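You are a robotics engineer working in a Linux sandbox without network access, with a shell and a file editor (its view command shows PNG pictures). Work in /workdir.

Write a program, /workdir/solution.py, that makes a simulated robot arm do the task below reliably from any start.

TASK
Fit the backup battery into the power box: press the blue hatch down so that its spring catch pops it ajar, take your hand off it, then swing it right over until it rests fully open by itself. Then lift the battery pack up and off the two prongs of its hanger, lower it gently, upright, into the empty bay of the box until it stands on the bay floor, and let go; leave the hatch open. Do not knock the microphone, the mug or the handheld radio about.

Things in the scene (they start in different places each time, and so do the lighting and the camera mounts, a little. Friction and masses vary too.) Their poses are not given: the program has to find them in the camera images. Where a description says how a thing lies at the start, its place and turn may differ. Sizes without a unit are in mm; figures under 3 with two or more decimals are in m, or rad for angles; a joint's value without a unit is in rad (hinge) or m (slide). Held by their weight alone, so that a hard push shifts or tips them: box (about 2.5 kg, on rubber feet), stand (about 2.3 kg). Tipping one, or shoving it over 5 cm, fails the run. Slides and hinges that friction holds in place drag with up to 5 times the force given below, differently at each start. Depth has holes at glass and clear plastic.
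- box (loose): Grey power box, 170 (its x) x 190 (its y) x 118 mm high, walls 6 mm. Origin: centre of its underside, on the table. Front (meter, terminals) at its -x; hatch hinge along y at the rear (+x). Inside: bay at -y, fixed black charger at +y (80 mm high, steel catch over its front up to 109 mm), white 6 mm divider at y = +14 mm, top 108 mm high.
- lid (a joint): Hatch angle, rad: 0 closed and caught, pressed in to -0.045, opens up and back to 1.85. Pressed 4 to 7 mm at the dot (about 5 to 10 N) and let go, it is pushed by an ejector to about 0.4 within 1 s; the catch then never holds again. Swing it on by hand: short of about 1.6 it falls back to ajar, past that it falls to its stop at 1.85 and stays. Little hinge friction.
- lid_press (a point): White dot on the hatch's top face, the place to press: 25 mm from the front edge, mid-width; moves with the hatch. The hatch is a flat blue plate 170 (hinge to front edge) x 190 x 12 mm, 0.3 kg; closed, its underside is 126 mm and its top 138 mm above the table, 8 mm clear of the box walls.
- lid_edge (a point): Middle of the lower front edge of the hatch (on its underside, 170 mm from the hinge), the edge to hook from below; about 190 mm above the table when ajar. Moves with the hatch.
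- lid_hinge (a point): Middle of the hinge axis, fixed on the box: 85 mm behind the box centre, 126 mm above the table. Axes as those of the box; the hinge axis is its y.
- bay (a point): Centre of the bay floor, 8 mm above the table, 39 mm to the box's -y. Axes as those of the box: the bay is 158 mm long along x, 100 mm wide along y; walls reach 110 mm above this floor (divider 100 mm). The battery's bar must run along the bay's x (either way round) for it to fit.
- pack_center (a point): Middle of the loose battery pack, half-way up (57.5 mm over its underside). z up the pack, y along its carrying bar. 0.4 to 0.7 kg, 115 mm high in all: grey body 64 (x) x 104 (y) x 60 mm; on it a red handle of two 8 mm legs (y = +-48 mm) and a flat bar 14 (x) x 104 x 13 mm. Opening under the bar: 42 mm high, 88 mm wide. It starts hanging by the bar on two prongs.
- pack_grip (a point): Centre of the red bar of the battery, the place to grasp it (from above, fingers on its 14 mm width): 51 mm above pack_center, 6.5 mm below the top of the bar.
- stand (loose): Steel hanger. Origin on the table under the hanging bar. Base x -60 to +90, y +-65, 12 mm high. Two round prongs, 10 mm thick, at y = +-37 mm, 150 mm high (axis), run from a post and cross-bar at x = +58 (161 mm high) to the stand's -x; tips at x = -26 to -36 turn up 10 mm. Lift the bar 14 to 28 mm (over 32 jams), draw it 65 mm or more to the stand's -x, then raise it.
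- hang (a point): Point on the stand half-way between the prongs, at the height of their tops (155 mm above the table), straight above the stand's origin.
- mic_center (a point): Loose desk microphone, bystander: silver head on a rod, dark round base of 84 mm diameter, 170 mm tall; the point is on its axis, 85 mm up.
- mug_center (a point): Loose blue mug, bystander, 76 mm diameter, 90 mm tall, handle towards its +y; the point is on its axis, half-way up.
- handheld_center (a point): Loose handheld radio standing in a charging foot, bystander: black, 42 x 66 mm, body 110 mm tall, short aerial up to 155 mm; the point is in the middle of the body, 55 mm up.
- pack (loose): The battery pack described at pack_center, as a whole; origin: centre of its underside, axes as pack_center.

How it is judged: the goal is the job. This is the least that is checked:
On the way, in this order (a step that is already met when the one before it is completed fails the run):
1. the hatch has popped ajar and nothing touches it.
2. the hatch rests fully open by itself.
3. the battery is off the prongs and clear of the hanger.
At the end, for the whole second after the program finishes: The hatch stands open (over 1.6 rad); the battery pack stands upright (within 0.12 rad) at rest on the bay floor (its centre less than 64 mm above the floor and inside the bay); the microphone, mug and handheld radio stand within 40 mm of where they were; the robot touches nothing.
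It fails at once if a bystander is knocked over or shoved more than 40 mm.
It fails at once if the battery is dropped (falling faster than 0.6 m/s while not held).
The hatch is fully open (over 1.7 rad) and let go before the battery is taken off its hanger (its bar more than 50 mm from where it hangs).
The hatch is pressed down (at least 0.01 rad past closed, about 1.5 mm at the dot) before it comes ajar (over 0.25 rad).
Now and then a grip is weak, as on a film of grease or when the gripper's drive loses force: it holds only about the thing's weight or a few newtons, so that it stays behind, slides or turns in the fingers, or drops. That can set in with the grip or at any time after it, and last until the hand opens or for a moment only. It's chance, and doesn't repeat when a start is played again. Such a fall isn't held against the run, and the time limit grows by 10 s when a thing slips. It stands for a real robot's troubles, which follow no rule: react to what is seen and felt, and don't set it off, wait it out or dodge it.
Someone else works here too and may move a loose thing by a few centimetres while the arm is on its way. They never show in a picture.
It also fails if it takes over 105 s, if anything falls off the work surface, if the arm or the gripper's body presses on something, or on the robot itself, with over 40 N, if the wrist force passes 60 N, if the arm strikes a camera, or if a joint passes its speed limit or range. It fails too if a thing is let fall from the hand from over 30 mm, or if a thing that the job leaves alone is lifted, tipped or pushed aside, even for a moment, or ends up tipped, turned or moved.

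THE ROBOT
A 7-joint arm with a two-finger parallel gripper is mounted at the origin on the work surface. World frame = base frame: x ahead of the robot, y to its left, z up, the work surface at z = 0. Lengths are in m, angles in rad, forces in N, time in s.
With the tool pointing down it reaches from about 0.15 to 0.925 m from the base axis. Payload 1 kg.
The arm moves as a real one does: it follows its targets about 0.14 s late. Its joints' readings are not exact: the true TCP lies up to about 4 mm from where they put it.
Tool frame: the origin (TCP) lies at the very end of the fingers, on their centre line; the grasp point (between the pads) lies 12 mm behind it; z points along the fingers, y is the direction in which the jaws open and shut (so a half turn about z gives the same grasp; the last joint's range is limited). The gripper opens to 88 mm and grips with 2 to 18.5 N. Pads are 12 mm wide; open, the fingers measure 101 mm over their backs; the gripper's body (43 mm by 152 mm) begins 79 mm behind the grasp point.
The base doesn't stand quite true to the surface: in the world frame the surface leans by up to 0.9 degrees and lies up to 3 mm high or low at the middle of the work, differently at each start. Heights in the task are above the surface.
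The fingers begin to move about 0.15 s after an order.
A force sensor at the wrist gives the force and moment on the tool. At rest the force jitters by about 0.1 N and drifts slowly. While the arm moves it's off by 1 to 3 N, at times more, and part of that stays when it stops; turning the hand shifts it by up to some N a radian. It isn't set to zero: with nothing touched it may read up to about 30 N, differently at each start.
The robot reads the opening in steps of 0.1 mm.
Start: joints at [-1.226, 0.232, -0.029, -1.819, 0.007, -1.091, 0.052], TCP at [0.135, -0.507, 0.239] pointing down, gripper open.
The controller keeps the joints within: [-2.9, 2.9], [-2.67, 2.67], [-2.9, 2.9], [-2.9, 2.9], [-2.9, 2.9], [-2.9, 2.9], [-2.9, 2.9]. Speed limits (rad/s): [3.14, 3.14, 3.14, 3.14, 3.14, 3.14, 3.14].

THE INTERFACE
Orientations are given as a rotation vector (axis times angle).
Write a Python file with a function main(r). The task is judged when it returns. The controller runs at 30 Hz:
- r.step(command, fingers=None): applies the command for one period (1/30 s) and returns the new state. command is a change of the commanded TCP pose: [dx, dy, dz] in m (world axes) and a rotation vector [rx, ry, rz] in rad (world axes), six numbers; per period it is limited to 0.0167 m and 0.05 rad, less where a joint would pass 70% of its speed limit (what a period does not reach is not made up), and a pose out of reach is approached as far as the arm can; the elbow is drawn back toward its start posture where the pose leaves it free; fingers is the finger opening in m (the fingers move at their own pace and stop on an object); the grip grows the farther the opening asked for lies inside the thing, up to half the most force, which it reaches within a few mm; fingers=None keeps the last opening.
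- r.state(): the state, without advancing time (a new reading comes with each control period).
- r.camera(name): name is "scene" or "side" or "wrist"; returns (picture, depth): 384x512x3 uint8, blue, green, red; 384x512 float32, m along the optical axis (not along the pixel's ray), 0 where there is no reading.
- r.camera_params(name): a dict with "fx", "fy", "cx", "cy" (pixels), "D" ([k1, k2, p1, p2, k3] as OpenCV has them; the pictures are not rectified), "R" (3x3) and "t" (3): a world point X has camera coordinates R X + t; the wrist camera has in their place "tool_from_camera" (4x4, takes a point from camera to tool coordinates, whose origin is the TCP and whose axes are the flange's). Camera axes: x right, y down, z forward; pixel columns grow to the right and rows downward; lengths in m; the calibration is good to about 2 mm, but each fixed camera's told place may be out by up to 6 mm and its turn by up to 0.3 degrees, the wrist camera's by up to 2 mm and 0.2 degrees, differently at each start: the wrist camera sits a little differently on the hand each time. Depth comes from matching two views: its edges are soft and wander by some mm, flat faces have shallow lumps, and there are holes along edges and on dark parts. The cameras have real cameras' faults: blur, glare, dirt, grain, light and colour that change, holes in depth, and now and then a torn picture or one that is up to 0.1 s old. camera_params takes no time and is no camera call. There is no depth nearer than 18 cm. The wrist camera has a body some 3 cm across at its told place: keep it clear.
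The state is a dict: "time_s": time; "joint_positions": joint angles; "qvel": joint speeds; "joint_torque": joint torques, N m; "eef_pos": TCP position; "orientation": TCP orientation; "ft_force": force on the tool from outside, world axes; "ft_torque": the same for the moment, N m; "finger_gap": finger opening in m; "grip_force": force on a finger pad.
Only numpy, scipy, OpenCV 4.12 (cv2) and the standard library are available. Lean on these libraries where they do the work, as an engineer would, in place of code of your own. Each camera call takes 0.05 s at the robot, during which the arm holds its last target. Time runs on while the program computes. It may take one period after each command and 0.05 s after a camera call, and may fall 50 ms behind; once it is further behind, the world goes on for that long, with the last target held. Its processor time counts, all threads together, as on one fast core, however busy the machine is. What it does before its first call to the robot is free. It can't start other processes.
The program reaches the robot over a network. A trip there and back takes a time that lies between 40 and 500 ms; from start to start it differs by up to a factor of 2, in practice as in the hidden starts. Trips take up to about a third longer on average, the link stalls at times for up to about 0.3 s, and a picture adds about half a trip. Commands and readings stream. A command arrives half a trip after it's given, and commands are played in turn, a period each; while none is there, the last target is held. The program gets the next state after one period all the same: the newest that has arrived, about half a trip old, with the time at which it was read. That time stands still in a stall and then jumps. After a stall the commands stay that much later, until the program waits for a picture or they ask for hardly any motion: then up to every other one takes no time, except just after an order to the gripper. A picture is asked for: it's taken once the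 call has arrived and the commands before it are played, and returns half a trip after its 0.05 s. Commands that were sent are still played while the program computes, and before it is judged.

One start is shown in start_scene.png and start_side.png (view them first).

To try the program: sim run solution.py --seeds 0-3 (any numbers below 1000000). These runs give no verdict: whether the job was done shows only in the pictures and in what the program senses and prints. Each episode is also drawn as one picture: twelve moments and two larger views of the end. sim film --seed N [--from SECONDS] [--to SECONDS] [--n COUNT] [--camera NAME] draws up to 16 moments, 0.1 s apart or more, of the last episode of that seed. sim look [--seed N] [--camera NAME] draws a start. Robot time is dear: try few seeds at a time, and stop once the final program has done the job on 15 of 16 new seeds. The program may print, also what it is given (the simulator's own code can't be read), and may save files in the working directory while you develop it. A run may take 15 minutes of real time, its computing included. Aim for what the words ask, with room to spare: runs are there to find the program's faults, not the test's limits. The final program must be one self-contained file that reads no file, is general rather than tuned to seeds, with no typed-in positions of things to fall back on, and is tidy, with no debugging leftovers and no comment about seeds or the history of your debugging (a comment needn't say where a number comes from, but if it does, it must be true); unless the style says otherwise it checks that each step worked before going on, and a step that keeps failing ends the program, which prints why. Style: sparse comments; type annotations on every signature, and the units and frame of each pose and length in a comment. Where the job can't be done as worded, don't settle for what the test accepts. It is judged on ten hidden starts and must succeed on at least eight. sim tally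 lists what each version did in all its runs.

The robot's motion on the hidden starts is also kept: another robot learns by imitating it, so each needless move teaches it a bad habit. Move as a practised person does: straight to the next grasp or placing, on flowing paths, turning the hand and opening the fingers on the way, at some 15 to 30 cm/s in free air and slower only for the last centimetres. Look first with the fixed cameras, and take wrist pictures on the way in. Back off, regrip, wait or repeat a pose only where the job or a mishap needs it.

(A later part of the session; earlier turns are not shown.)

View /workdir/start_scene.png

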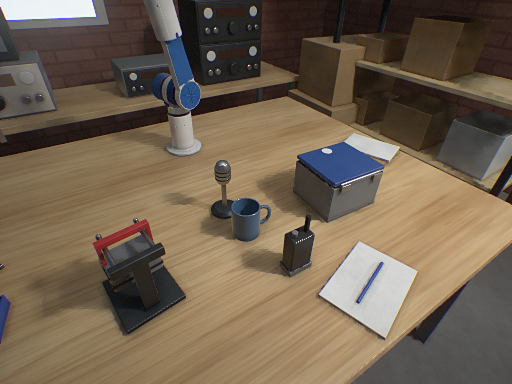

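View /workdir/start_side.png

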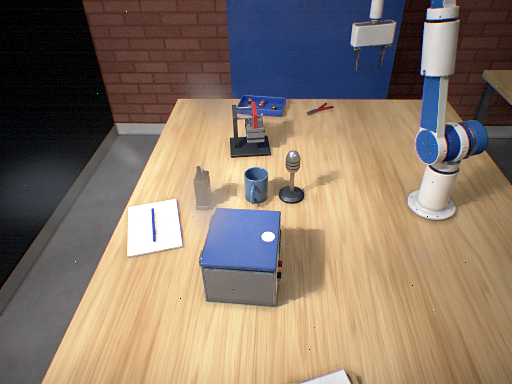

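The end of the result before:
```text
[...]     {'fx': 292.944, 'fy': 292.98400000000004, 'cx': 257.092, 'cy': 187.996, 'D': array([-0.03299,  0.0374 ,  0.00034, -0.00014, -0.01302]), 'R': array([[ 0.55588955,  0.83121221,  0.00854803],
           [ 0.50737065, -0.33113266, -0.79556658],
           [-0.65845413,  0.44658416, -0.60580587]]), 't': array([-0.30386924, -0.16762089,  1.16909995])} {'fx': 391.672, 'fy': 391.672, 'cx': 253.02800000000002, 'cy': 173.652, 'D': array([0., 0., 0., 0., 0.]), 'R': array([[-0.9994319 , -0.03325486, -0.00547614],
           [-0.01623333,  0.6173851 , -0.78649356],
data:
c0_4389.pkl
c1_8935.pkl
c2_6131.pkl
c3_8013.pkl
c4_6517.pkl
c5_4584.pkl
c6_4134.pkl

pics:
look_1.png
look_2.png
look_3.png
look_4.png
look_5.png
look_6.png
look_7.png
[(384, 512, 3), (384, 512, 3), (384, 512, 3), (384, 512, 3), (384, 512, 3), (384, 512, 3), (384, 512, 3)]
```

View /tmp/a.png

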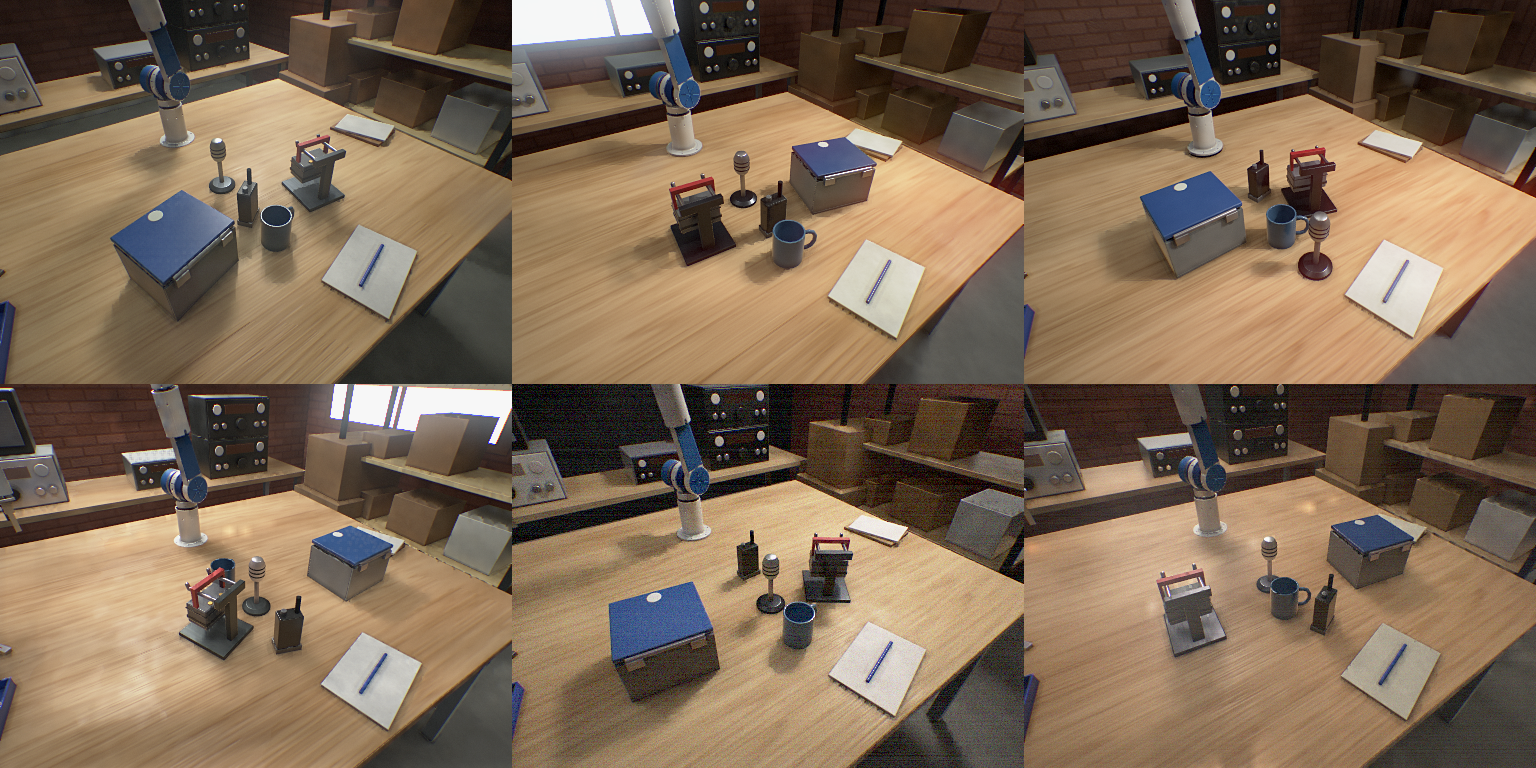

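```bash
cd /workdir; sim tally; ls data; cat > viz.py <<'E'
import pickle,glob,numpy as np,cv2
def cloud(depth,p):
    v,u=np.mgrid[:384,:512]
    K=np.array([[p['fx'],0,p['cx']],[0,p['fy'],p['cy']],[0,0,1]])
    n=cv2.undistortPoints(np.stack([u,v],-1).reshape(-1,1,2).astype(np.float64),K,p['D']).reshape(384,512,2)
    P=np.dstack([n*depth[...,None],depth])
    return (P-p['t'])@p['R']
if __name__=='__main__':
  rows=[]
  for f in sorted(glob.glob('data/c*.pkl'))[:4]:
    d=pickle.load(open(f,'rb')); row=[]
    for n in ('scene','side'):
        im,dp=d[n][0]; X=cloud(dp,d[n+'_p'])
        print(n,-d[n+'_p']['R'].T@d[n+'_p']['t'])
        h=cv2.applyColorMap(np.clip((X[...,2]+.02)/.22*255,0,255).astype(np.uint8),cv2.COLORMAP_TURBO);h[dp==0]=0
        row+=[im,h]
    rows.append(np.hstack(row))
  cv2.imwrite('/tmp/a.png',np.vstack(rows))
E
python3 viz.py
```

View /tmp/a.png

View /workdir/pics/look_7.png

```text
version 1, cap.py: 8 runs, on seeds 0-7; peak wrist force 0 N, highest fall 0 mm, largest shift of a thing to be left alone 0 mm
The program as it stands hasn't run.
c0_4389.pkl
c1_8935.pkl
c2_6131.pkl
c3_8013.pkl
c4_6517.pkl
c5_4584.pkl
c6_4134.pkl
c7_3305.pkl
scene [ 1.01380817 -0.32828331  0.57040519]
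side [0.48508605 0.92769752 0.83222884]
scene [ 1.03410876 -0.32734883  0.57319313]
side [0.51239543 0.92607164 0.81475915]
scene [ 1.02376234 -0.32502645  0.57749152]
side [0.49111056 0.93496599 0.81332862]
scene [ 1.04295188 -0.35341187  0.57823414]
side [0.48601116 0.92107156 0.82974921]
```

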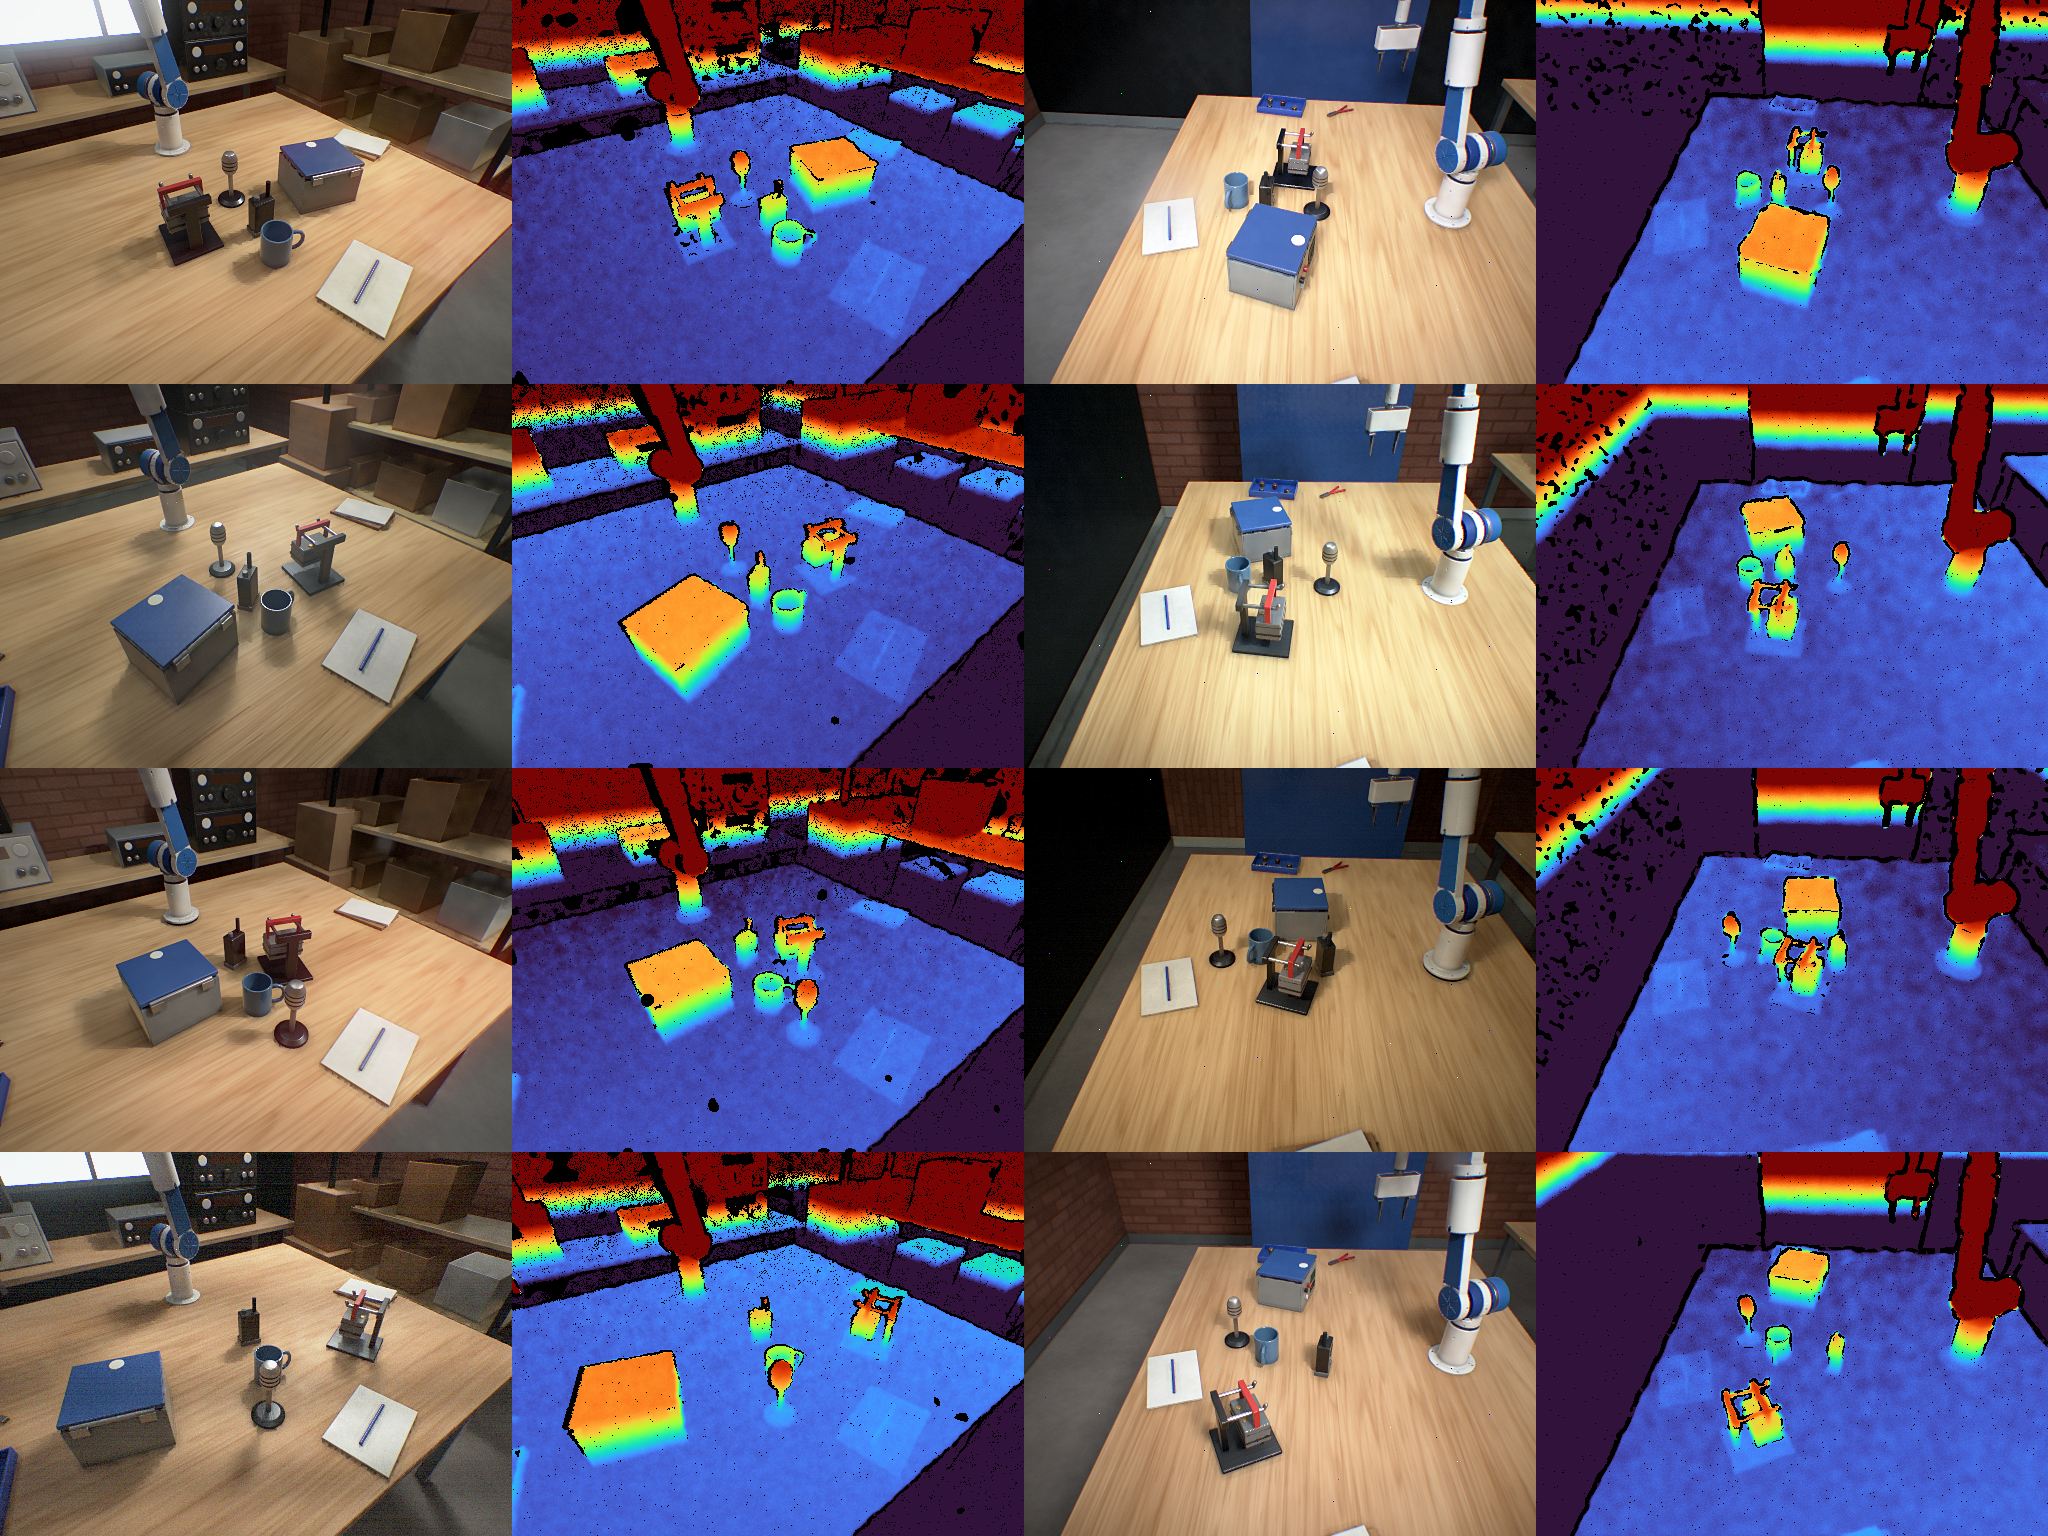

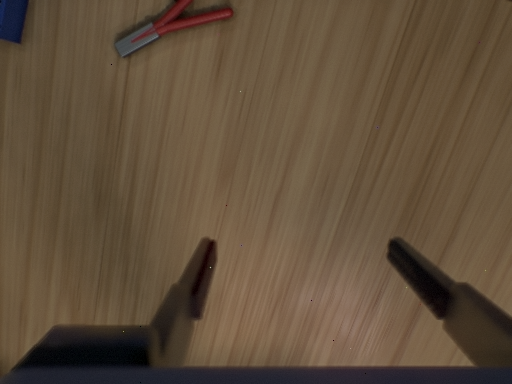

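```bash
cd /workdir; cat > v2.py <<'E'
import pickle,glob,numpy as np,cv2
from viz import cloud
rows=[];crops=[]
for f in sorted(glob.glob('data/c*.pkl')):
    d=pickle.load(open(f,'rb')); T=np.zeros((450,250,3),np.uint8);H=np.zeros((450,250))
    for n in ('scene','side'):
        im,dp=d[n][0]; X=cloud(dp,d[n+'_p'])
        m=(dp>0)&(X[...,0]>.25)&(X[...,0]<.75)&(abs(X[...,1])<.45)&(X[...,2]<.2)
        P=X[m];C=im[m];o=np.argsort(P[:,2]);P=P[o];C=C[o]
        i=((P[:,1]+.45)/.002).astype(int);j=((P[:,0]-.25)/.002).astype(int)
        k=P[:,2]>H[i,j]+.01;T[i[k],j[k]]=C[k];H[i[k],j[k]]=P[k,2]
        b=im.astype(float)+1
        red=m&(X[...,2]>.13)&(b[...,2]>1.6*b[...,1]); blue=m&(abs(X[...,2]-.138)<.012)&(b[...,0]>1.15*b[...,2])
        print(f,n,'red',red.sum(),np.median(X[red],0).round(3),np.median(im[red],0),'blue',blue.sum(),np.median(X[blue],0).round(3),np.median(im[blue],0))
        v,u=np.median(np.nonzero(red),1).astype(int); crops.append(cv2.resize(np.pad(im,((80,80),(80,80),(0,0)))[v+80-30:v+80+90,u+80-60:u+80+60],None,fx=3,fy=3,interpolation=cv2.INTER_CUBIC))
    rows.append(T)
cv2.imwrite('/tmp/a.png',np.hstack(rows))
cv2.imwrite('/tmp/b.png',np.vstack([np.hstack(crops[i:i+4]) for i in range(0,16,4)]))
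E
python3 v2.py
```

View /tmp/a.png

View /tmp/b.png

```text
data/c0_4389.pkl scene red 390 [ 0.463 -0.139  0.158] [35.5 31.  94. ] blue 1816 [0.531 0.253 0.141] [131.  90.  82.]
data/c0_4389.pkl side red 82 [ 0.471 -0.123  0.15 ] [ 76.   69.  218.5] blue 3858 [0.529 0.286 0.14 ] [192. 115.  81.]
data/c1_8935.pkl scene red 110 [0.543 0.212 0.164] [101.   99.  185.5] blue 5668 [ 0.609 -0.245  0.137] [130.  93.  73.]
data/c1_8935.pkl side red 186 [0.538 0.224 0.157] [ 92.  93. 247.] blue 1314 [ 0.588 -0.213  0.134] [194. 116.  68.]
data/c2_6131.pkl scene red 542 [0.526 0.119 0.151] [35. 37. 74.] blue 3429 [ 0.474 -0.214  0.133] [127.  79.  54.]
data/c2_6131.pkl side red 208 [0.477 0.152 0.157] [ 39.  47. 169.] blue 1405 [ 0.463 -0.181  0.136] [104.  65.  40.]
data/c3_8013.pkl scene red 183 [0.611 0.28  0.153] [ 41.  40. 102.] blue 5383 [ 0.54  -0.358  0.144] [123.  79.  55.]
data/c3_8013.pkl side red 299 [0.58  0.34  0.162] [ 77.  78. 228.] blue 1120 [ 0.521 -0.323  0.133] [151.  88.  53.]
data/c4_6517.pkl scene red 356 [ 0.527 -0.145  0.17 ] [ 39.5  49.  108. ] blue 1568 [0.538 0.33  0.144] [150. 100.  68.]
data/c4_6517.pkl side red 189 [ 0.52 -0.1   0.15] [29. 31. 89.] blue 4609 [0.527 0.365 0.137] [102.  75.  60.]
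data/c5_4584.pkl scene red 329 [0.561 0.181 0.16 ] [40. 26. 83.] blue 5137 [ 0.573 -0.292  0.137] [137.  87.  64.]
data/c5_4584.pkl side red 259 [0.56  0.214 0.158] [132. 138. 255.] blue 1189 [ 0.556 -0.259  0.133] [255. 185. 128.]
data/c6_4134.pkl scene red 84 [ 0.482 -0.238  0.161] [ 76.5  67.  111. ] blue 1613 [0.535 0.326 0.144] [101.  70.  55.]
data/c6_4134.pkl side red 63 [ 0.479 -0.198  0.156] [ 83.  70. 169.] blue 4546 [0.524 0.366 0.142] [212. 147. 115.]
data/c7_3305.pkl scene red 253 [0.54  0.225 0.167] [ 48.  49. 151.] blue 5439 [ 0.503 -0.352  0.136] [107.  68.  48.]
data/c7_3305.pkl side red 238 [0.547 0.259 0.163] [ 63.5  68.5 169. ] blue 1076 [ 0.489 -0.32   0.135] [157.  99.  62.]
```

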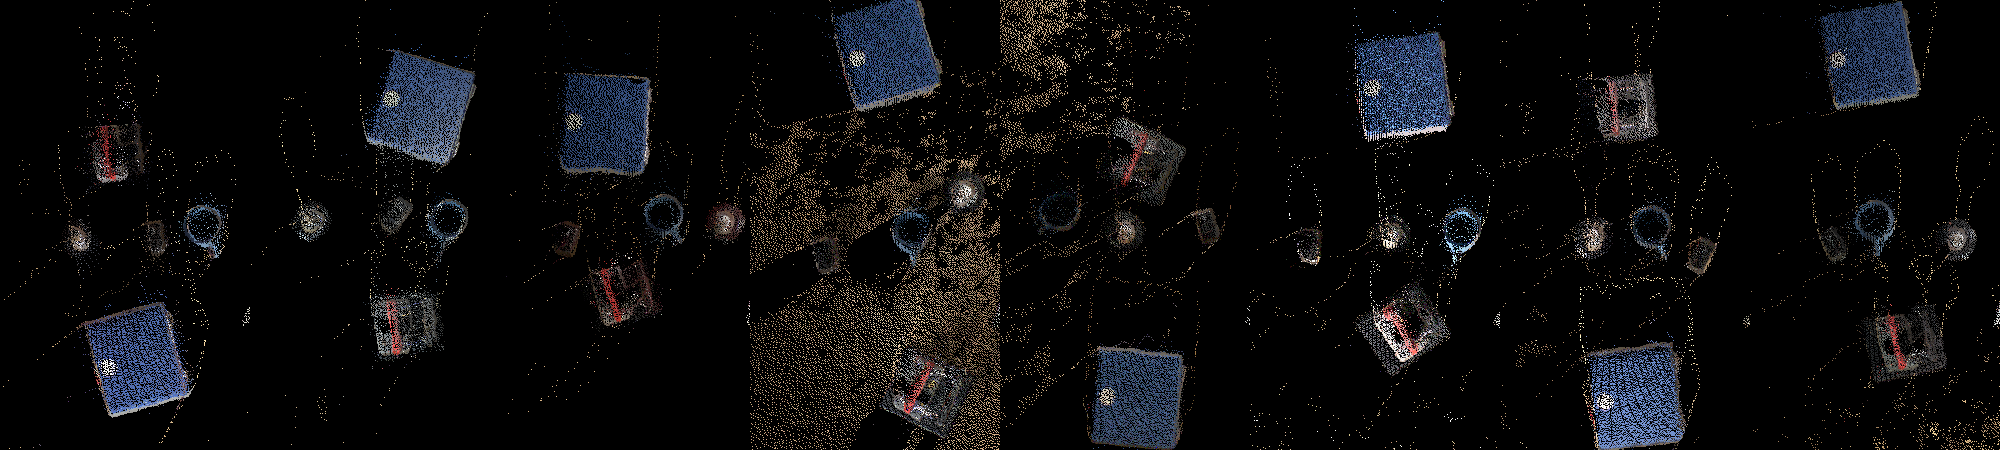

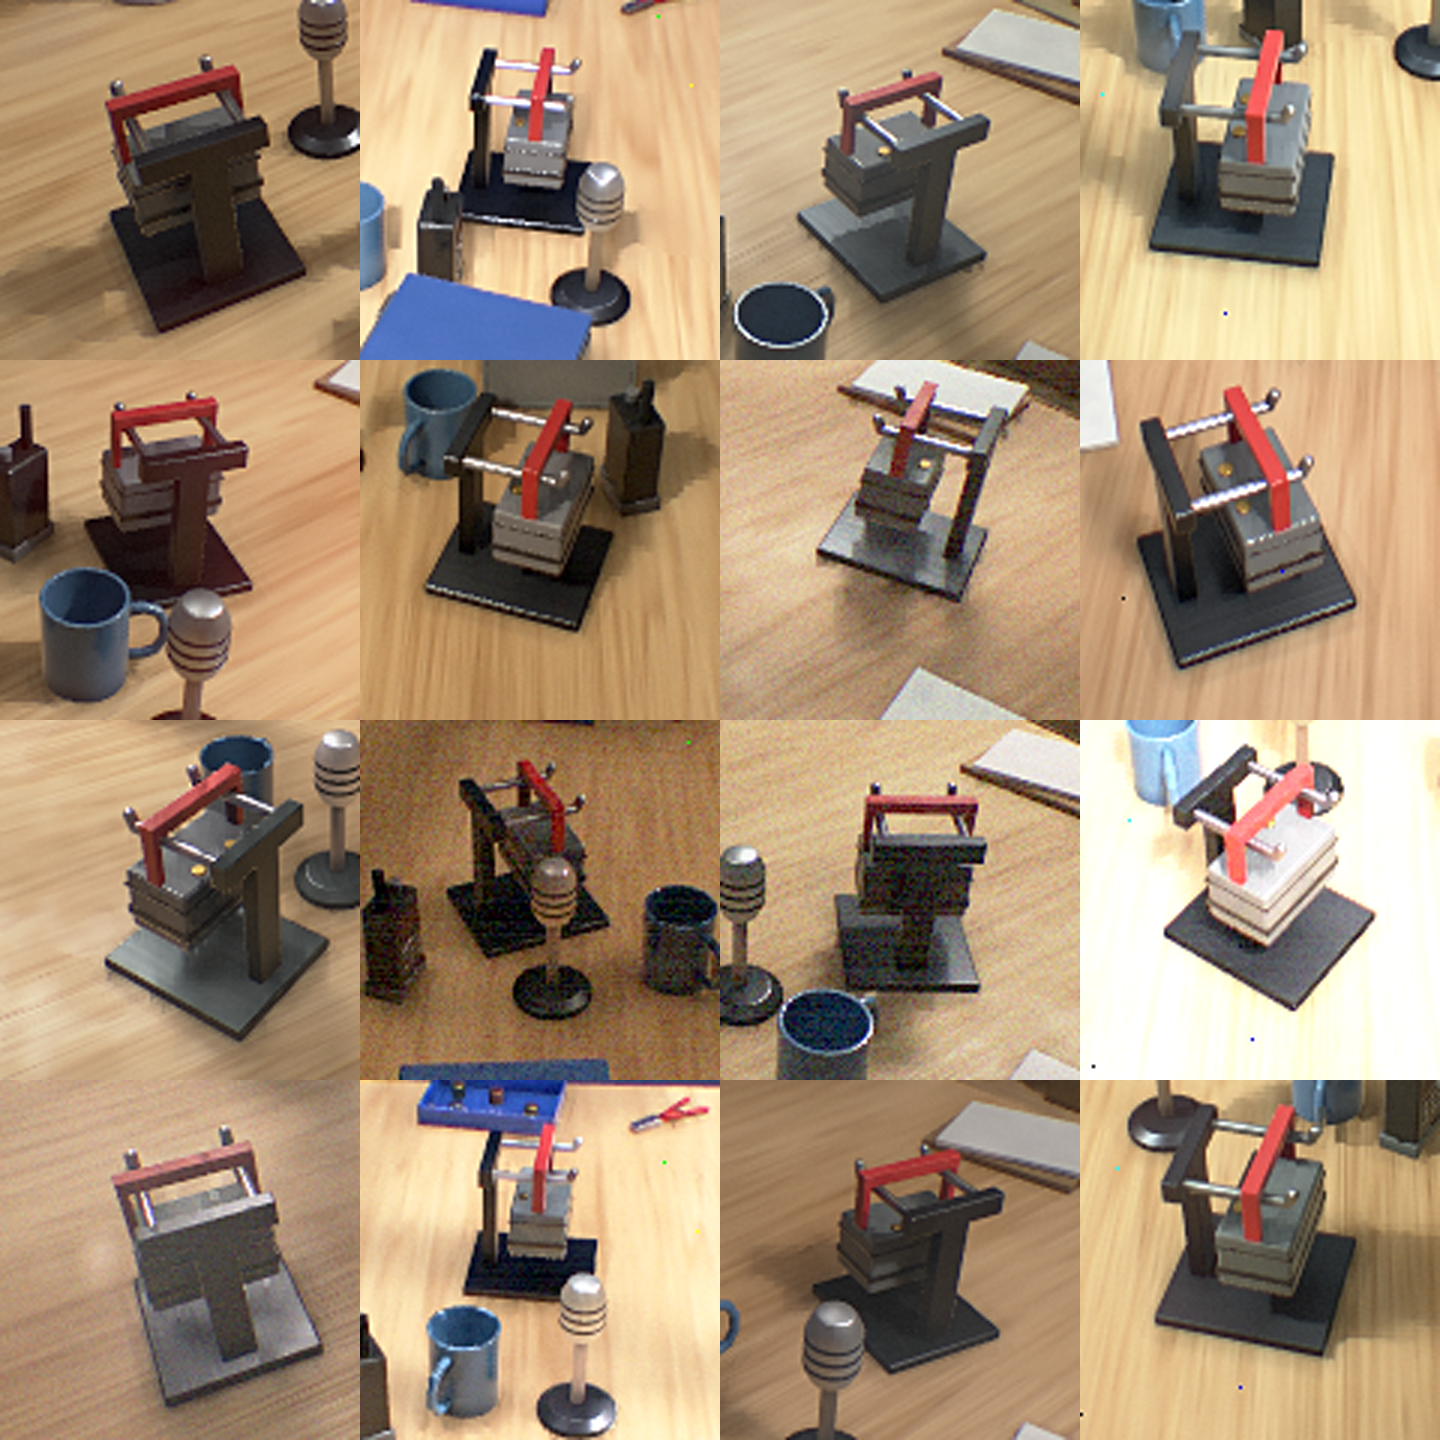

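```bash
cd /workdir; cat > solution.py <<'E'
"""Open the power box's hatch, take the battery off its hanger and stand it in the bay.

Lengths are in m, angles in rad, forces in N, times in s.
A hand pose is [x, y, z, yaw, tilt]: the TCP in the world frame, the heading of the tool's
x axis about world z, and how far the fingers lean from straight down towards that heading.
"""
from dataclasses import dataclass
from typing import Any, Callable, Optional, Sequence

import cv2
import numpy as np
from scipy import ndimage, optimize
from scipy.spatial.transform import Rotation

cv2.setNumThreads(1)

Array = np.ndarray
Block = tuple[float, float, float, float, float, float]  # x0, x1, y0, y1, z0, z1 (m, model frame)

PERIOD = 1 / 30  # s
FAST, ACCEL = 0.28, 0.7  # m/s, m/s^2 of the TCP in free air
PATH_SCALE = np.array([1, 1, 1, 0.22, 0.22])  # m of path per m or rad of a hand pose
TRIES = 3

# Box frame, m.
HINGE_X, HINGE_Z, LID_TOP = 0.085, 0.126, 0.138
LID_SIZE = (0.170, 0.190)
DOT_X = -0.060
BAY = np.array([0.0, -0.039, 0.008])
BOX_BLOCKS: list[Block] = [
    (-.085, .085, -.095, .095, 0, .008),
    (-.085, -.079, -.095, .095, 0, .118), (.079, .085, -.095, .095, 0, .118),
    (-.085, .085, -.095, -.089, 0, .118), (-.085, .085, .089, .095, 0, .118),
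    (-.079, .079, .011, .017, 0, .108), (-.079, .079, .017, .089, 0, .080)]

# Pack frame, m.
PACK_HEIGHT, BODY_TOP = 0.115, 0.060
BAR_SIZE = (0.014, 0.104)
PACK_BLOCKS: list[Block] = [
    (-.032, .032, -.052, .052, 0, .060), (-.007, .007, -.052, .052, .102, .115),
    (-.007, .007, -.052, -.044, .060, .115), (-.007, .007, .044, .052, .060, .115)]

# Stand frame, m.
HUNG_Z = 0.053  # underside of the hanging pack
STAND_BLOCKS: list[Block] = [
    (-.060, .090, -.065, .065, 0, .012), (.052, .066, -.018, .018, 0, .161),
    (.052, .066, -.055, .055, .141, .161),
    (-.036, .058, -.042, -.032, .145, .155), (-.036, .058, .032, .042, .145, .155)]

GRIP_DEPTH = 0.020  # m from the top of the bar down to the TCP
LIFT, DRAW = 0.021, 0.080  # m along the stand's z and -x
CARRY_Z = 0.195  # m from the table to the carried pack's underside


class StepFailed(Exception):
    pass


def wrap(angle: float, about: float = 0.0, period: float = 2 * np.pi) -> float:
    return about + (angle - about + period / 2) % period - period / 2


@dataclass
class Frame:
    """An upright frame."""
    origin: Array  # m, world frame
    yaw: float  # rad about world z

    def axes(self) -> Array:
        c, s = np.cos(self.yaw), np.sin(self.yaw)
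        return np.array([[c, -s, 0], [s, c, 0], [0, 0, 1]])

    def world(self, local: Any) -> Array:
        return np.asarray(local) @ self.axes().T + self.origin

    def local(self, world: Array) -> Array:
        return (world - self.origin) @ self.axes()

    def pose(self, x: float, y: float, z: float, yaw: float = 0.0, tilt: float = 0.0) -> Array:
        """The world hand pose for one given in this frame."""
        return np.array([*self.world([x, y, z]), self.yaw + yaw, tilt])


# ---------------------------------------------------------------- motion

def hand_rotation(pose: Array) -> Rotation:
    return Rotation.from_euler("ZYX", [pose[3], -pose[4], np.pi])


@dataclass
class Via:
    pose: Array  # hand pose, world frame
    blend: float = 0.0  # m of path over which the corner is rounded
    speed: float = FAST  # m/s on the way to it


def plan(start: Array, vias: Sequence[Via], start_speed: float = 0.0) -> Array:
    """Hand poses (world frame), one per period, along a rounded path that ends at rest."""
    corners = np.array([start] + [v.pose for v in vias]) * PATH_SCALE
    legs = np.diff(corners, axis=0)
    lengths = np.maximum(np.linalg.norm(legs, axis=1), 1e-9)
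    blends = np.array([0.0] + [v.blend for v in vias[:-1]] + [0.0])
    room = lengths / np.maximum(blends[:-1] + blends[1:], 1e-9)
    blends[1:-1] *= np.minimum(1, np.minimum(room[:-1], room[1:]))
    points, limits = [corners[:1]], [[FAST]]
    for i, via in enumerate(vias):
        corner, ahead = corners[i + 1], min(i + 1, len(legs) - 1)
        enter = corner - legs[i] / lengths[i] * blends[i + 1]
        leave = corner + legs[ahead] / lengths[ahead] * blends[i + 1]
        line = np.linspace(points[-1][-1], enter, int(lengths[i] / 0.002) + 4)[1:]
        u = np.linspace(0, 1, int(blends[i + 1] / 0.001) + 2)[1:, None]
        points += [line, (1 - u) ** 2 * enter + 2 * u * (1 - u) * corner + u ** 2 * leave]
        limits += [[via.speed] * len(line), np.linspace(via.speed, vias[ahead].speed, len(u))]
    path, speed = np.vstack(points), np.concatenate(limits)
    distinct = np.r_[True, np.linalg.norm(np.diff(path, axis=0), axis=1) > 1e-6]
    path, speed = path[distinct], speed[distinct]
    if len(path) < 3:
        return vias[-1].pose[None]
    ds = np.linalg.norm(np.diff(path, axis=0), axis=1)
    heading = np.diff(path, axis=0) / ds[:, None]
    bend = 2 * np.linalg.norm(np.diff(heading, axis=0), axis=1) / (ds[1:] + ds[:-1])
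    speed[1:-1] = np.minimum(speed[1:-1], np.sqrt(1.5 * ACCEL / (bend + 1e-9)))
    speed[0], speed[-1] = start_speed, 0.0
    gain = 2 * ACCEL * np.r_[0, np.cumsum(ds)]
    forward = np.minimum.accumulate(speed ** 2 - gain) + gain
    backward = np.minimum.accumulate((speed ** 2 + gain)[::-1])[::-1] - gain
    speed = np.sqrt(np.maximum(np.minimum(forward, backward), 0))
    times = np.r_[0, np.cumsum(2 * ds / (speed[1:] + speed[:-1]))]
    ticks = np.arange(1, int(times[-1] / PERIOD) + 2) * PERIOD
    return np.stack([np.interp(ticks, times, column) for column in path.T], axis=1) / PATH_SCALE


class Arm:
    def __init__(self, robot: Any) -> None:
        self.robot = robot
        self.state = robot.state()
        x_axis = self.rotation.apply([1, 0, 0])
        self.target = np.array([*self.tcp, np.arctan2(x_axis[1], x_axis[0]), 0.0])  # hand pose, world frame
        self.target_rotation = self.rotation
        self.forces = [self.state["ft_force"]]

    @property
    def tcp(self) -> Array:
        """m, world frame."""
        return np.asarray(self.state["eef_pos"])

    @property
    def rotation(self) -> Rotation:
        return Rotation.from_rotvec(self.state["orientation"])

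    @property
    def gap(self) -> float:
        return self.state["finger_gap"]

    def force(self, samples: int = 2) -> Array:
        """Mean of the last readings: N, world axes, not zeroed."""
        return np.mean(self.forces[-samples:], axis=0)

    def step(self, pose: Array, fingers: Optional[float] = None) -> None:
        rotation = hand_rotation(pose)
        turn = (rotation * self.target_rotation.inv()).as_rotvec()
        self.state = self.robot.step(np.r_[pose[:3] - self.target[:3], turn], fingers)
        self.target, self.target_rotation = pose.copy(), rotation
        self.forces.append(self.state["ft_force"])

    def move(self, *vias: Via, fingers: Optional[float] = None,
             stop: Optional[Callable[[], bool]] = None) -> bool:
        """Returns False if `stop` cut the move short."""
        for pose in plan(self.target, vias):
            self.step(pose, fingers)
            fingers = None
            if stop and stop():
                return False
        return True

    def hold(self, seconds: float, fingers: Optional[float] = None,
             until: Optional[Callable[[], bool]] = None) -> bool:
        for _ in range(round(seconds / PERIOD)):
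            self.step(self.target, fingers)
            fingers = None
            if until and until():
                return True
        return False


# ---------------------------------------------------------------- perception

@dataclass
class View:
    picture: Array  # float BGR
    rays: Array  # world axes, scaled to 1 m of depth
    eye: Array  # m, world frame
    points: Array  # m, world frame; NaN without depth

    def blue(self) -> Array:
        b, _, r = cv2.split(self.picture)
        return b > 1.2 * r + 3

    def redness(self) -> Array:
        b, g, r = cv2.split(self.picture)
        return (r - g - np.abs(g - b)) / (r + 15)

    def on_level(self, mask: Array, z: float) -> Array:
        """Where the pixels' rays meet world height z: m, world frame."""
        rays = self.rays[mask]
        return self.eye + rays * ((z - self.eye[2]) / rays[:, 2:])


class Cameras:
    def __init__(self, arm: Arm) -> None:
        self.arm = arm
        self.rays = {name: self.pixel_rays(arm.robot.camera_params(name))
                     for name in ("scene", "side", "wrist")}

    @staticmethod
    def pixel_rays(params: dict) -> Array:
        """Camera axes, scaled to 1 m of depth."""
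        matrix = np.array([[params["fx"], 0, params["cx"]], [0, params["fy"], params["cy"]], [0, 0, 1]])
        x, y = cv2.initInverseRectificationMap(matrix, np.asarray(params["D"]), None, np.eye(3),
                                               (512, 384), cv2.CV_32FC1)
        return np.dstack([x, y, np.ones_like(x)])

    def look(self, name: str) -> View:
        arm = self.arm
        picture, depth = arm.robot.camera(name)
        arm.state = arm.robot.state()
        params = arm.robot.camera_params(name)
        if name == "wrist":
            mount = np.asarray(params["tool_from_camera"])
            axes = arm.rotation.as_matrix() @ mount[:3, :3]
            eye = arm.tcp + arm.rotation.apply(mount[:3, 3])
        else:
            axes = np.asarray(params["R"]).T
            eye = -axes @ params["t"]
        rays, eye = cv2.transform(self.rays[name], axes), eye.astype(np.float32)
        points = eye + rays * np.where(depth > 0, depth, np.nan)[..., None]
        return View(cv2.GaussianBlur(picture, (0, 0), 1.0).astype(np.float32), rays, eye, points)


def thin(points: Array, count: int) -> Array:
    return points[np.linspace(0, len(points) - 1, min(count, len(points))).astype(int)]


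def largest_patch(mask: Array) -> Array:
    count, labels, stats, _ = cv2.connectedComponentsWithStats(mask.astype(np.uint8))
    return labels == 1 + np.argmax(stats[1:, cv2.CC_STAT_AREA]) if count > 1 else mask


def table_plane(view: View) -> Array:
    """[a, b, c] of the table's z = a x + b y + c (m, world frame)."""
    points = view.points[::6, ::6].reshape(-1, 3)
    points = points[(np.abs(points[:, 2]) < 0.03) & (np.hypot(points[:, 0], points[:, 1]) < 0.9) & (points[:, 0] > 0.1)]
    if len(points) < 50:
        raise StepFailed("the table is not to be seen")
    design = np.c_[points[:, :2], np.ones(len(points))]
    plane = np.array([0, 0, np.median(points[:, 2])])
    for band in (0.012, 0.006, 0.004):
        near = np.abs(design @ plane - points[:, 2]) < band
        plane = np.linalg.lstsq(design[near], points[near, 2], rcond=None)[0]
    return plane


def table_z(plane: Array, points: Array) -> Array:
    """World height of the table under the points, m."""
    return points[..., 0] * plane[0] + points[..., 1] * plane[1] + plane[2]


class Shape:
    """A union of blocks, kept as a grid of distances to its surface."""
    CELL, MARGIN = 0.002, 0.03  # m

    def __init__(self, blocks: Sequence[Block]) -> None:
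        bounds = np.array(blocks).reshape(-1, 3, 2)
        self.low = bounds[..., 0].min(axis=0) - self.MARGIN
        self.high = bounds[..., 1].max(axis=0) + self.MARGIN
        grid = np.stack(np.meshgrid(*map(np.arange, self.low, self.high, [self.CELL] * 3), indexing="ij"), -1)
        self.field = np.full(grid.shape[:3], np.inf, np.float32)
        for bound in bounds:
            out = np.abs(grid - bound.mean(axis=1)) - (bound[:, 1] - bound[:, 0]) / 2
            signed = np.linalg.norm(np.maximum(out, 0), axis=-1) + np.minimum(out.max(axis=-1), 0)
            self.field = np.minimum(self.field, signed)

    def distance(self, local: Array, order: int = 1) -> Array:
        """Signed distance (m) of points in the model frame."""
        index = np.moveaxis((local - self.low) / self.CELL, -1, 0)
        return ndimage.map_coordinates(self.field, index, order=order, cval=self.MARGIN, prefilter=False)

    def search(self, points: Array, guess: Frame, reach: float, turns: Array) -> Frame:
        """The best of a grid of frames within `reach` m of the guess; points in the world frame."""
        steps = np.arange(-reach, reach + 1e-6, 0.01)
        shifts = np.array([[x, y, 0] for x in steps for y in steps])
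        points, best, found = thin(points, 250), -1.0, guess
        for turn in turns:
            frame = Frame(guess.origin, guess.yaw + turn)
            distance = self.distance(frame.local(points)[None] - shifts[:, None], order=0)
            scores = np.maximum(0, 1 - np.abs(distance) / 0.01).sum(axis=1)
            if scores.max() > best:
                best, found = scores.max(), Frame(frame.world(shifts[scores.argmax()]), frame.yaw)
        return found

    def refine(self, points: Array, guess: Frame) -> tuple[Frame, float]:
        """The fitted frame and the share of the nearby points (world frame) that lie on the shape."""
        points = thin(points[self.distance(guess.local(points), order=0) < 0.02], 1200)
        if len(points) < 30:
            return guess, 0.0

        def frame(change: Array) -> Frame:
            return Frame(guess.origin + change[:3], guess.yaw + change[3])

        fit = optimize.least_squares(lambda change: self.distance(frame(change - 1).local(points)),
                                     np.ones(4), loss="cauchy", f_scale=0.002, diff_step=3e-4,
                                     x_scale=[1, 1, 1, 10], xtol=1e-5, max_nfev=20)
        return frame(fit.x - 1), float(np.mean(np.abs(fit.fun) < 0.004))


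BOX_SHAPE = Shape(BOX_BLOCKS)
PACK_SHAPE = Shape(PACK_BLOCKS)
HANGER_SHAPE = Shape(STAND_BLOCKS + [(*b[:4], b[4] + HUNG_Z, b[5] + HUNG_Z) for b in PACK_BLOCKS])


def rectangle(points: Array) -> tuple[Array, Array, float]:
    """Centre (m, world xy), short and long side (m), and the short side's heading (rad)."""
    centre, size, degrees = cv2.minAreaRect(np.ascontiguousarray(points[:, :2], np.float32) * 1000)
    return np.array(centre) / 1000, np.sort(size) / 1000, np.radians(degrees + 90 * (size[0] > size[1]))


def find_closed_box(view: View) -> Optional[Frame]:
    """The box from the outline of its shut hatch and the white dot on it."""
    height = view.points[..., 2] - table_z(table_plane(view), view.points)
    level = (np.abs(height - LID_TOP) < 0.012) & (view.points[..., 0] > 0.15)
    lid = largest_patch(cv2.morphologyEx((level & view.blue()).astype(np.uint8), cv2.MORPH_OPEN, np.ones((3, 3))))
    if lid.sum() < 300:
        return None
    points = view.points[lid > 0]
    centre, size, yaw = rectangle(points)
    if np.abs(size - LID_SIZE).max() > 0.025:
        return None
    origin = np.array([*centre, np.median(points[:, 2]) - LID_TOP])
    frames = [Frame(origin, wrap(yaw + k * np.pi / 2)) for k in range(4)]
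    spots, red = view.on_level(level, origin[2] + LID_TOP), view.picture[level][:, 2]
    at_dot = [np.linalg.norm(spots - f.world([DOT_X, 0, LID_TOP]), axis=1) < 0.015 for f in frames]
    return frames[int(np.argmax([red[near].mean() if near.any() else 0 for near in at_dot]))]


def find_hanger(views: Sequence[View]) -> Optional[Frame]:
    """The stand with the pack on it, from the fixed cameras."""
    clouds, reds = [], []
    for view in views:
        points = view.points.copy()
        points[..., 2] -= table_z(table_plane(view), points)
        usable = (points[..., 0] > 0.2) & (points[..., 2] > 0.03) & (points[..., 2] < 0.18)
        clouds.append(points[usable])
        reds.append(points[usable & (points[..., 2] > 0.14) & (view.redness() > 0.25)])
    cloud, red = np.vstack(clouds), thin(np.vstack(reds), 300)
    if len(red) < 15:
        return None
    neighbours = np.linalg.norm(red[:, None] - red[None], axis=2) < 0.06
    guess = Frame(red[neighbours[neighbours.sum(axis=1).argmax()]].mean(axis=0) * [1, 1, 0], 0.0)
    cloud = cloud[np.linalg.norm(cloud[:, :2] - guess.origin[:2], axis=1) < 0.12]
    stand, share = HANGER_SHAPE.refine(cloud, HANGER_SHAPE.search(cloud, guess, 0.05, np.arange(-3.0, 3.2, 0.2)))
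    return stand if share > 0.35 else None


def find_bar(view: View, guess: Frame) -> Optional[Frame]:
    """An upright pack from its red bar, seen from above; `guess` is the pack's frame."""
    z = guess.origin[2] + PACK_HEIGHT
    red = view.redness() > 0.25
    red[red] = np.linalg.norm(view.on_level(red, z) - guess.world([0, 0, PACK_HEIGHT]), axis=1) < 0.13
    bar = largest_patch(red)
    if bar.sum() < 300:
        return None
    centre, size, yaw = rectangle(view.on_level(bar, z))
    print("bar", centre, size, yaw, "z", z, np.nanmedian(view.points[bar][:, 2]))
    return Frame(np.array([*centre, guess.origin[2]]), wrap(yaw, guess.yaw, np.pi))


def hatch_angle(view: View, box: Frame) -> Optional[float]:
    points = box.local(view.points[view.blue()])
    out, up = HINGE_X - points[:, 0], points[:, 2] - HINGE_Z
    radius = np.hypot(out, up)
    on_hatch = (np.abs(points[:, 1]) < 0.085) & (radius > 0.06) & (radius < 0.175) & (up > -0.005)
    if on_hatch.sum() < 60:
        return None
    angle = float(np.median(np.arctan2(up, out)[on_hatch]))
    eye = box.local(view.eye)
    top_seen = wrap(np.arctan2(eye[2] - HINGE_Z, HINGE_X - eye[0]) - angle) > 0
    return angle - top_seen * (LID_TOP - HINGE_Z) / float(np.median(radius[on_hatch]))


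def main(r: Any) -> None:
    arm = Arm(r)
    cams = Cameras(arm)
    views = [cams.look("scene"), cams.look("side")]
    boxes = [find_closed_box(v) for v in views]
    stand = find_hanger(views)
    print(boxes, stand, r.state()["time_s"])
    box = next(b for b in boxes if b)
    arm.move(Via(box.pose(DOT_X - .01, 0, LID_TOP + .11, tilt=.3)), fingers=0.0)
    box = find_closed_box(cams.look("wrist")) or box
    print(box)
    arm.move(Via(box.pose(DOT_X, 0, LID_TOP + .012, tilt=.3)))
    f0 = arm.force()
    arm.move(Via(box.pose(DOT_X, 0, LID_TOP - .006, tilt=.3), speed=.015), stop=lambda: arm.force()[2] - f0[2] > 9)
    arm.hold(.3)
    arm.move(Via(box.pose(DOT_X - .015, 0, .175, tilt=.4), .02), Via(box.pose(-.115, 0, .185, tilt=.55)))
    for _ in range(2):
        print("ajar", hatch_angle(cams.look("wrist"), box))
    arc = [Via(box.pose(HINGE_X - .147 * np.cos(a), 0, HINGE_Z + .147 * np.sin(a), tilt=.55), .02, .18) for a in np.linspace(.45, 1.68, 7)]
    arm.move(Via(box.pose(-.075, 0, .163, tilt=.55), .02, .15), *arc)
    turn = wrap(np.pi / 2, box.yaw - stand.yaw, np.pi)
    look = Frame(stand.world([0, 0, .168 + .06]), stand.yaw + turn).pose(-.05, -.021, 0)
    arm.move(Via(box.pose(-.02, 0, .29, tilt=.4), .08), Via(look), fingers=.06)
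    view = cams.look("wrist")
    z = table_z(table_plane(view), stand.origin)
    pack = find_bar(view, Frame(np.array([*stand.origin[:2], z + HUNG_Z]), stand.yaw))
    print("open", hatch_angle(cams.look("scene"), box), hatch_angle(cams.look("side"), box))
    g = PACK_HEIGHT - GRIP_DEPTH
    arm.move(Via(pack.pose(0, 0, g + .04, turn), .02), Via(pack.pose(0, 0, g, turn), speed=.1), fingers=.045)
    arm.hold(.9, fingers=0.0)
    arm.move(Via(pack.pose(0, 0, g + LIFT, turn), speed=.08))
    cams.look("wrist")
    arm.move(Via(pack.pose(-DRAW, 0, g + LIFT, turn), .012, .1), Via(pack.pose(-DRAW, 0, g + CARRY_Z - HUNG_Z, turn), .03),
             Via(box.pose(-.02, BAY[1], CARRY_Z + g), .05), Via(box.pose(-.005, BAY[1], .155 + g)))
    cams.look("wrist")
    arm.move(Via(box.pose(0, BAY[1], .13 + g), .01), Via(box.pose(0, BAY[1], BAY[2] + g + .012), speed=.15))
    f0 = arm.force()
    arm.move(Via(box.pose(0, BAY[1], BAY[2] + g - .005), speed=.02), stop=lambda: arm.force()[2] - f0[2] > 4)
    arm.hold(.2)
    arm.hold(.6, fingers=.045)
    arm.move(Via(box.pose(0, BAY[1], .16), .03), Via(box.pose(-.05, BAY[1], .22)))
    cams.look("wrist")
E
cat > dev.py <<'E'
import sys, pickle, os, numpy as np, time, importlib.util
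spec=importlib.util.spec_from_file_location('solution','/workdir/solution.py'); S=importlib.util.module_from_spec(spec); sys.modules['solution']=S; spec.loader.exec_module(S)
np.set_printoptions(precision=4,suppress=True,linewidth=200)
class Rec:
    def __init__(s,r): s.r=r; s.log=[]; s.pics=[]
    def state(s): return s.r.state()
    def camera_params(s,n): return s.r.camera_params(n)
    def camera(s,n):
        o=s.r.camera(n); s.pics.append((n,o[0],o[1],s.r.camera_params(n),s.r.state(),len(s.log))); return o
    def step(s,c,f=None):
        st=s.r.step(c,f); s.log.append((np.array(c),f,st)); return st
def main(r):
    rec=Rec(r); s0=r.state()
    try: S.main(rec)
    finally:
        os.makedirs('/workdir/runs',exist_ok=True); n=len(os.listdir('/workdir/runs'))
        tag=f'{n:03d}_{int(abs(r.camera_params("scene")["t"][0])*1e6)%10000}'
        print('saved',tag,'t',r.state()['time_s'])
        pickle.dump(dict(s0=s0,log=rec.log,pics=rec.pics),open(f'/workdir/runs/{tag}.pkl','wb'))
E
cat > off.py <<'E'
import pickle,glob,numpy as np,cv2,time
import solution as S
np.set_printoptions(precision=4,suppress=True,linewidth=200)
class Fake:
    def __init__(s,params,state): s.p=params; s.s=state
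    def state(s): return s.s
    def camera_params(s,n): return s.p[n]
    def camera(s,n): return s.im
_d=pickle.load(open('data/c0_4389.pkl','rb'))
_f=Fake({n:_d[n+'_p'] for n in('scene','side','wrist')},_d['state']); _c=S.Cameras(S.Arm(_f))
def view(n,im,dp,p,st,*_):
    _f.p[n]=p;_f.s=st;_f.im=(im,dp); return _c.look(n)
def load(tag): return pickle.load(open(glob.glob(f'runs/{tag}*')[0],'rb'))
if __name__=='__main__':
  for f in sorted(glob.glob('data/c*.pkl')):
    d=pickle.load(open(f,'rb'))
    for k in (0,1):
        t=time.process_time()
        vs=[view(n,*d[n][k],d[n+'_p'],d['state']) for n in('scene','side')]
        t1=time.process_time();b=[S.find_closed_box(v) for v in vs];t2=time.process_time();h=S.find_hanger(vs)
        print(f[5:7],*[(x.origin,round(float(x.yaw),3)) if x else None for x in b+[h]],np.diff([t,t1,t2,time.process_time()]))
E
python3 off.py | sed 's/array//g'
```

```text
c0 (([0.5173, 0.2702, 0.0029]), -0.311) (([0.5285, 0.2652, 0.0019]), -0.252) (([ 0.4651, -0.1435,  0.0002]), -0.182) [0.0149 0.0212 0.2503]
c0 (([0.5154, 0.2733, 0.0025]), -0.258) (([0.5273, 0.2629, 0.0015]), -0.258) (([ 0.4652, -0.1428, -0.0001]), -0.112) [0.0141 0.0182 0.242 ]
c1 (([ 0.5908, -0.2348, -0.0013]), 0.297) (([ 0.5884, -0.2372, -0.0039]), 0.306) (([ 0.5473,  0.2026, -0.0008]), -0.042) [0.0113 0.0201 0.266 ]
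c1 (([ 0.5888, -0.2346, -0.0011]), 0.295) (([ 0.5904, -0.2413, -0.0031]), 0.303) (([ 0.5441,  0.2037, -0.0005]), -0.023) [0.011  0.0213 0.2636]
c2 (([ 0.4533, -0.2027, -0.0046]), 0.054) (([ 0.4588, -0.2097, -0.0023]), 0.043) (([0.4803, 0.1391, 0.0006]), -0.267) [0.0101 0.0212 0.2713]
c2 (([ 0.4534, -0.2025, -0.0043]), 0.055) (([ 0.4602, -0.2095, -0.0015]), 0.03) (([ 0.4768,  0.1384, -0.0002]), -0.336) [0.0092 0.0174 0.2478]
c3 (([ 0.518 , -0.3481,  0.0063]), -0.286) (([ 0.5192, -0.3516, -0.0052]), -0.282) (([ 0.5896,  0.3268, -0.0003]), 0.476) [0.0102 0.0204 0.2285]
c3 (([ 0.5195, -0.3495,  0.0064]), -0.296) (([ 0.5167, -0.3531, -0.0044]), -0.282) (([ 0.5879,  0.3264, -0.0008]), 0.439) [0.0106 0.0211 0.2536]
c4 (([0.5236, 0.3539, 0.0057]), 0.099) (([ 0.5257,  0.345 , -0.0007]), 0.091) (([ 0.5224, -0.1305,  0.0001]), 0.401) [0.01   0.0176 0.2286]
c4 (([0.5206, 0.3525, 0.0057]), 0.069) (([ 0.5262,  0.3441, -0.0009]), 0.098) (([ 0.5227, -0.1318,  0.    ]), 0.31) [0.0093 0.0178 0.2207]
c5 (([ 0.5505, -0.2805, -0.0005]), -0.142) (([ 0.5553, -0.2858, -0.0049]), -0.135) (([ 0.5512,  0.211 , -0.0003]), -0.588) [0.012  0.0185 0.2263]
c5 (([ 0.5506, -0.2812, -0.0006]), -0.138) (([ 0.5517, -0.288 , -0.0054]), -0.166) (([ 0.5518,  0.2107, -0.0005]), -0.58) [0.0092 0.0182 0.2218]
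c6 (([0.5166, 0.3458, 0.0062]), -0.096) (([0.5228, 0.3444, 0.0036]), -0.109) (([ 0.4784, -0.2327, -0.0006]), -0.069) [0.0095 0.0191 0.2242]
c6 (([0.5194, 0.3473, 0.006 ]), -0.113) (([0.5227, 0.3433, 0.0036]), -0.114) (([ 0.4787, -0.2339, -0.0002]), -0.097) [0.0093 0.0189 0.2416]
c7 (([ 0.479 , -0.3394, -0.0016]), -0.184) (([ 0.4886, -0.346 , -0.0035]), -0.134) (([ 0.5457,  0.2352, -0.0007]), -0.222) [0.0096 0.0194 0.2302]
c7 (([ 0.4793, -0.3393, -0.0018]), -0.178) (([ 0.491 , -0.3428, -0.0022]), -0.132) (([ 0.5464,  0.2357, -0.0011]), -0.206) [0.0094 0.0191 0.2237]
```

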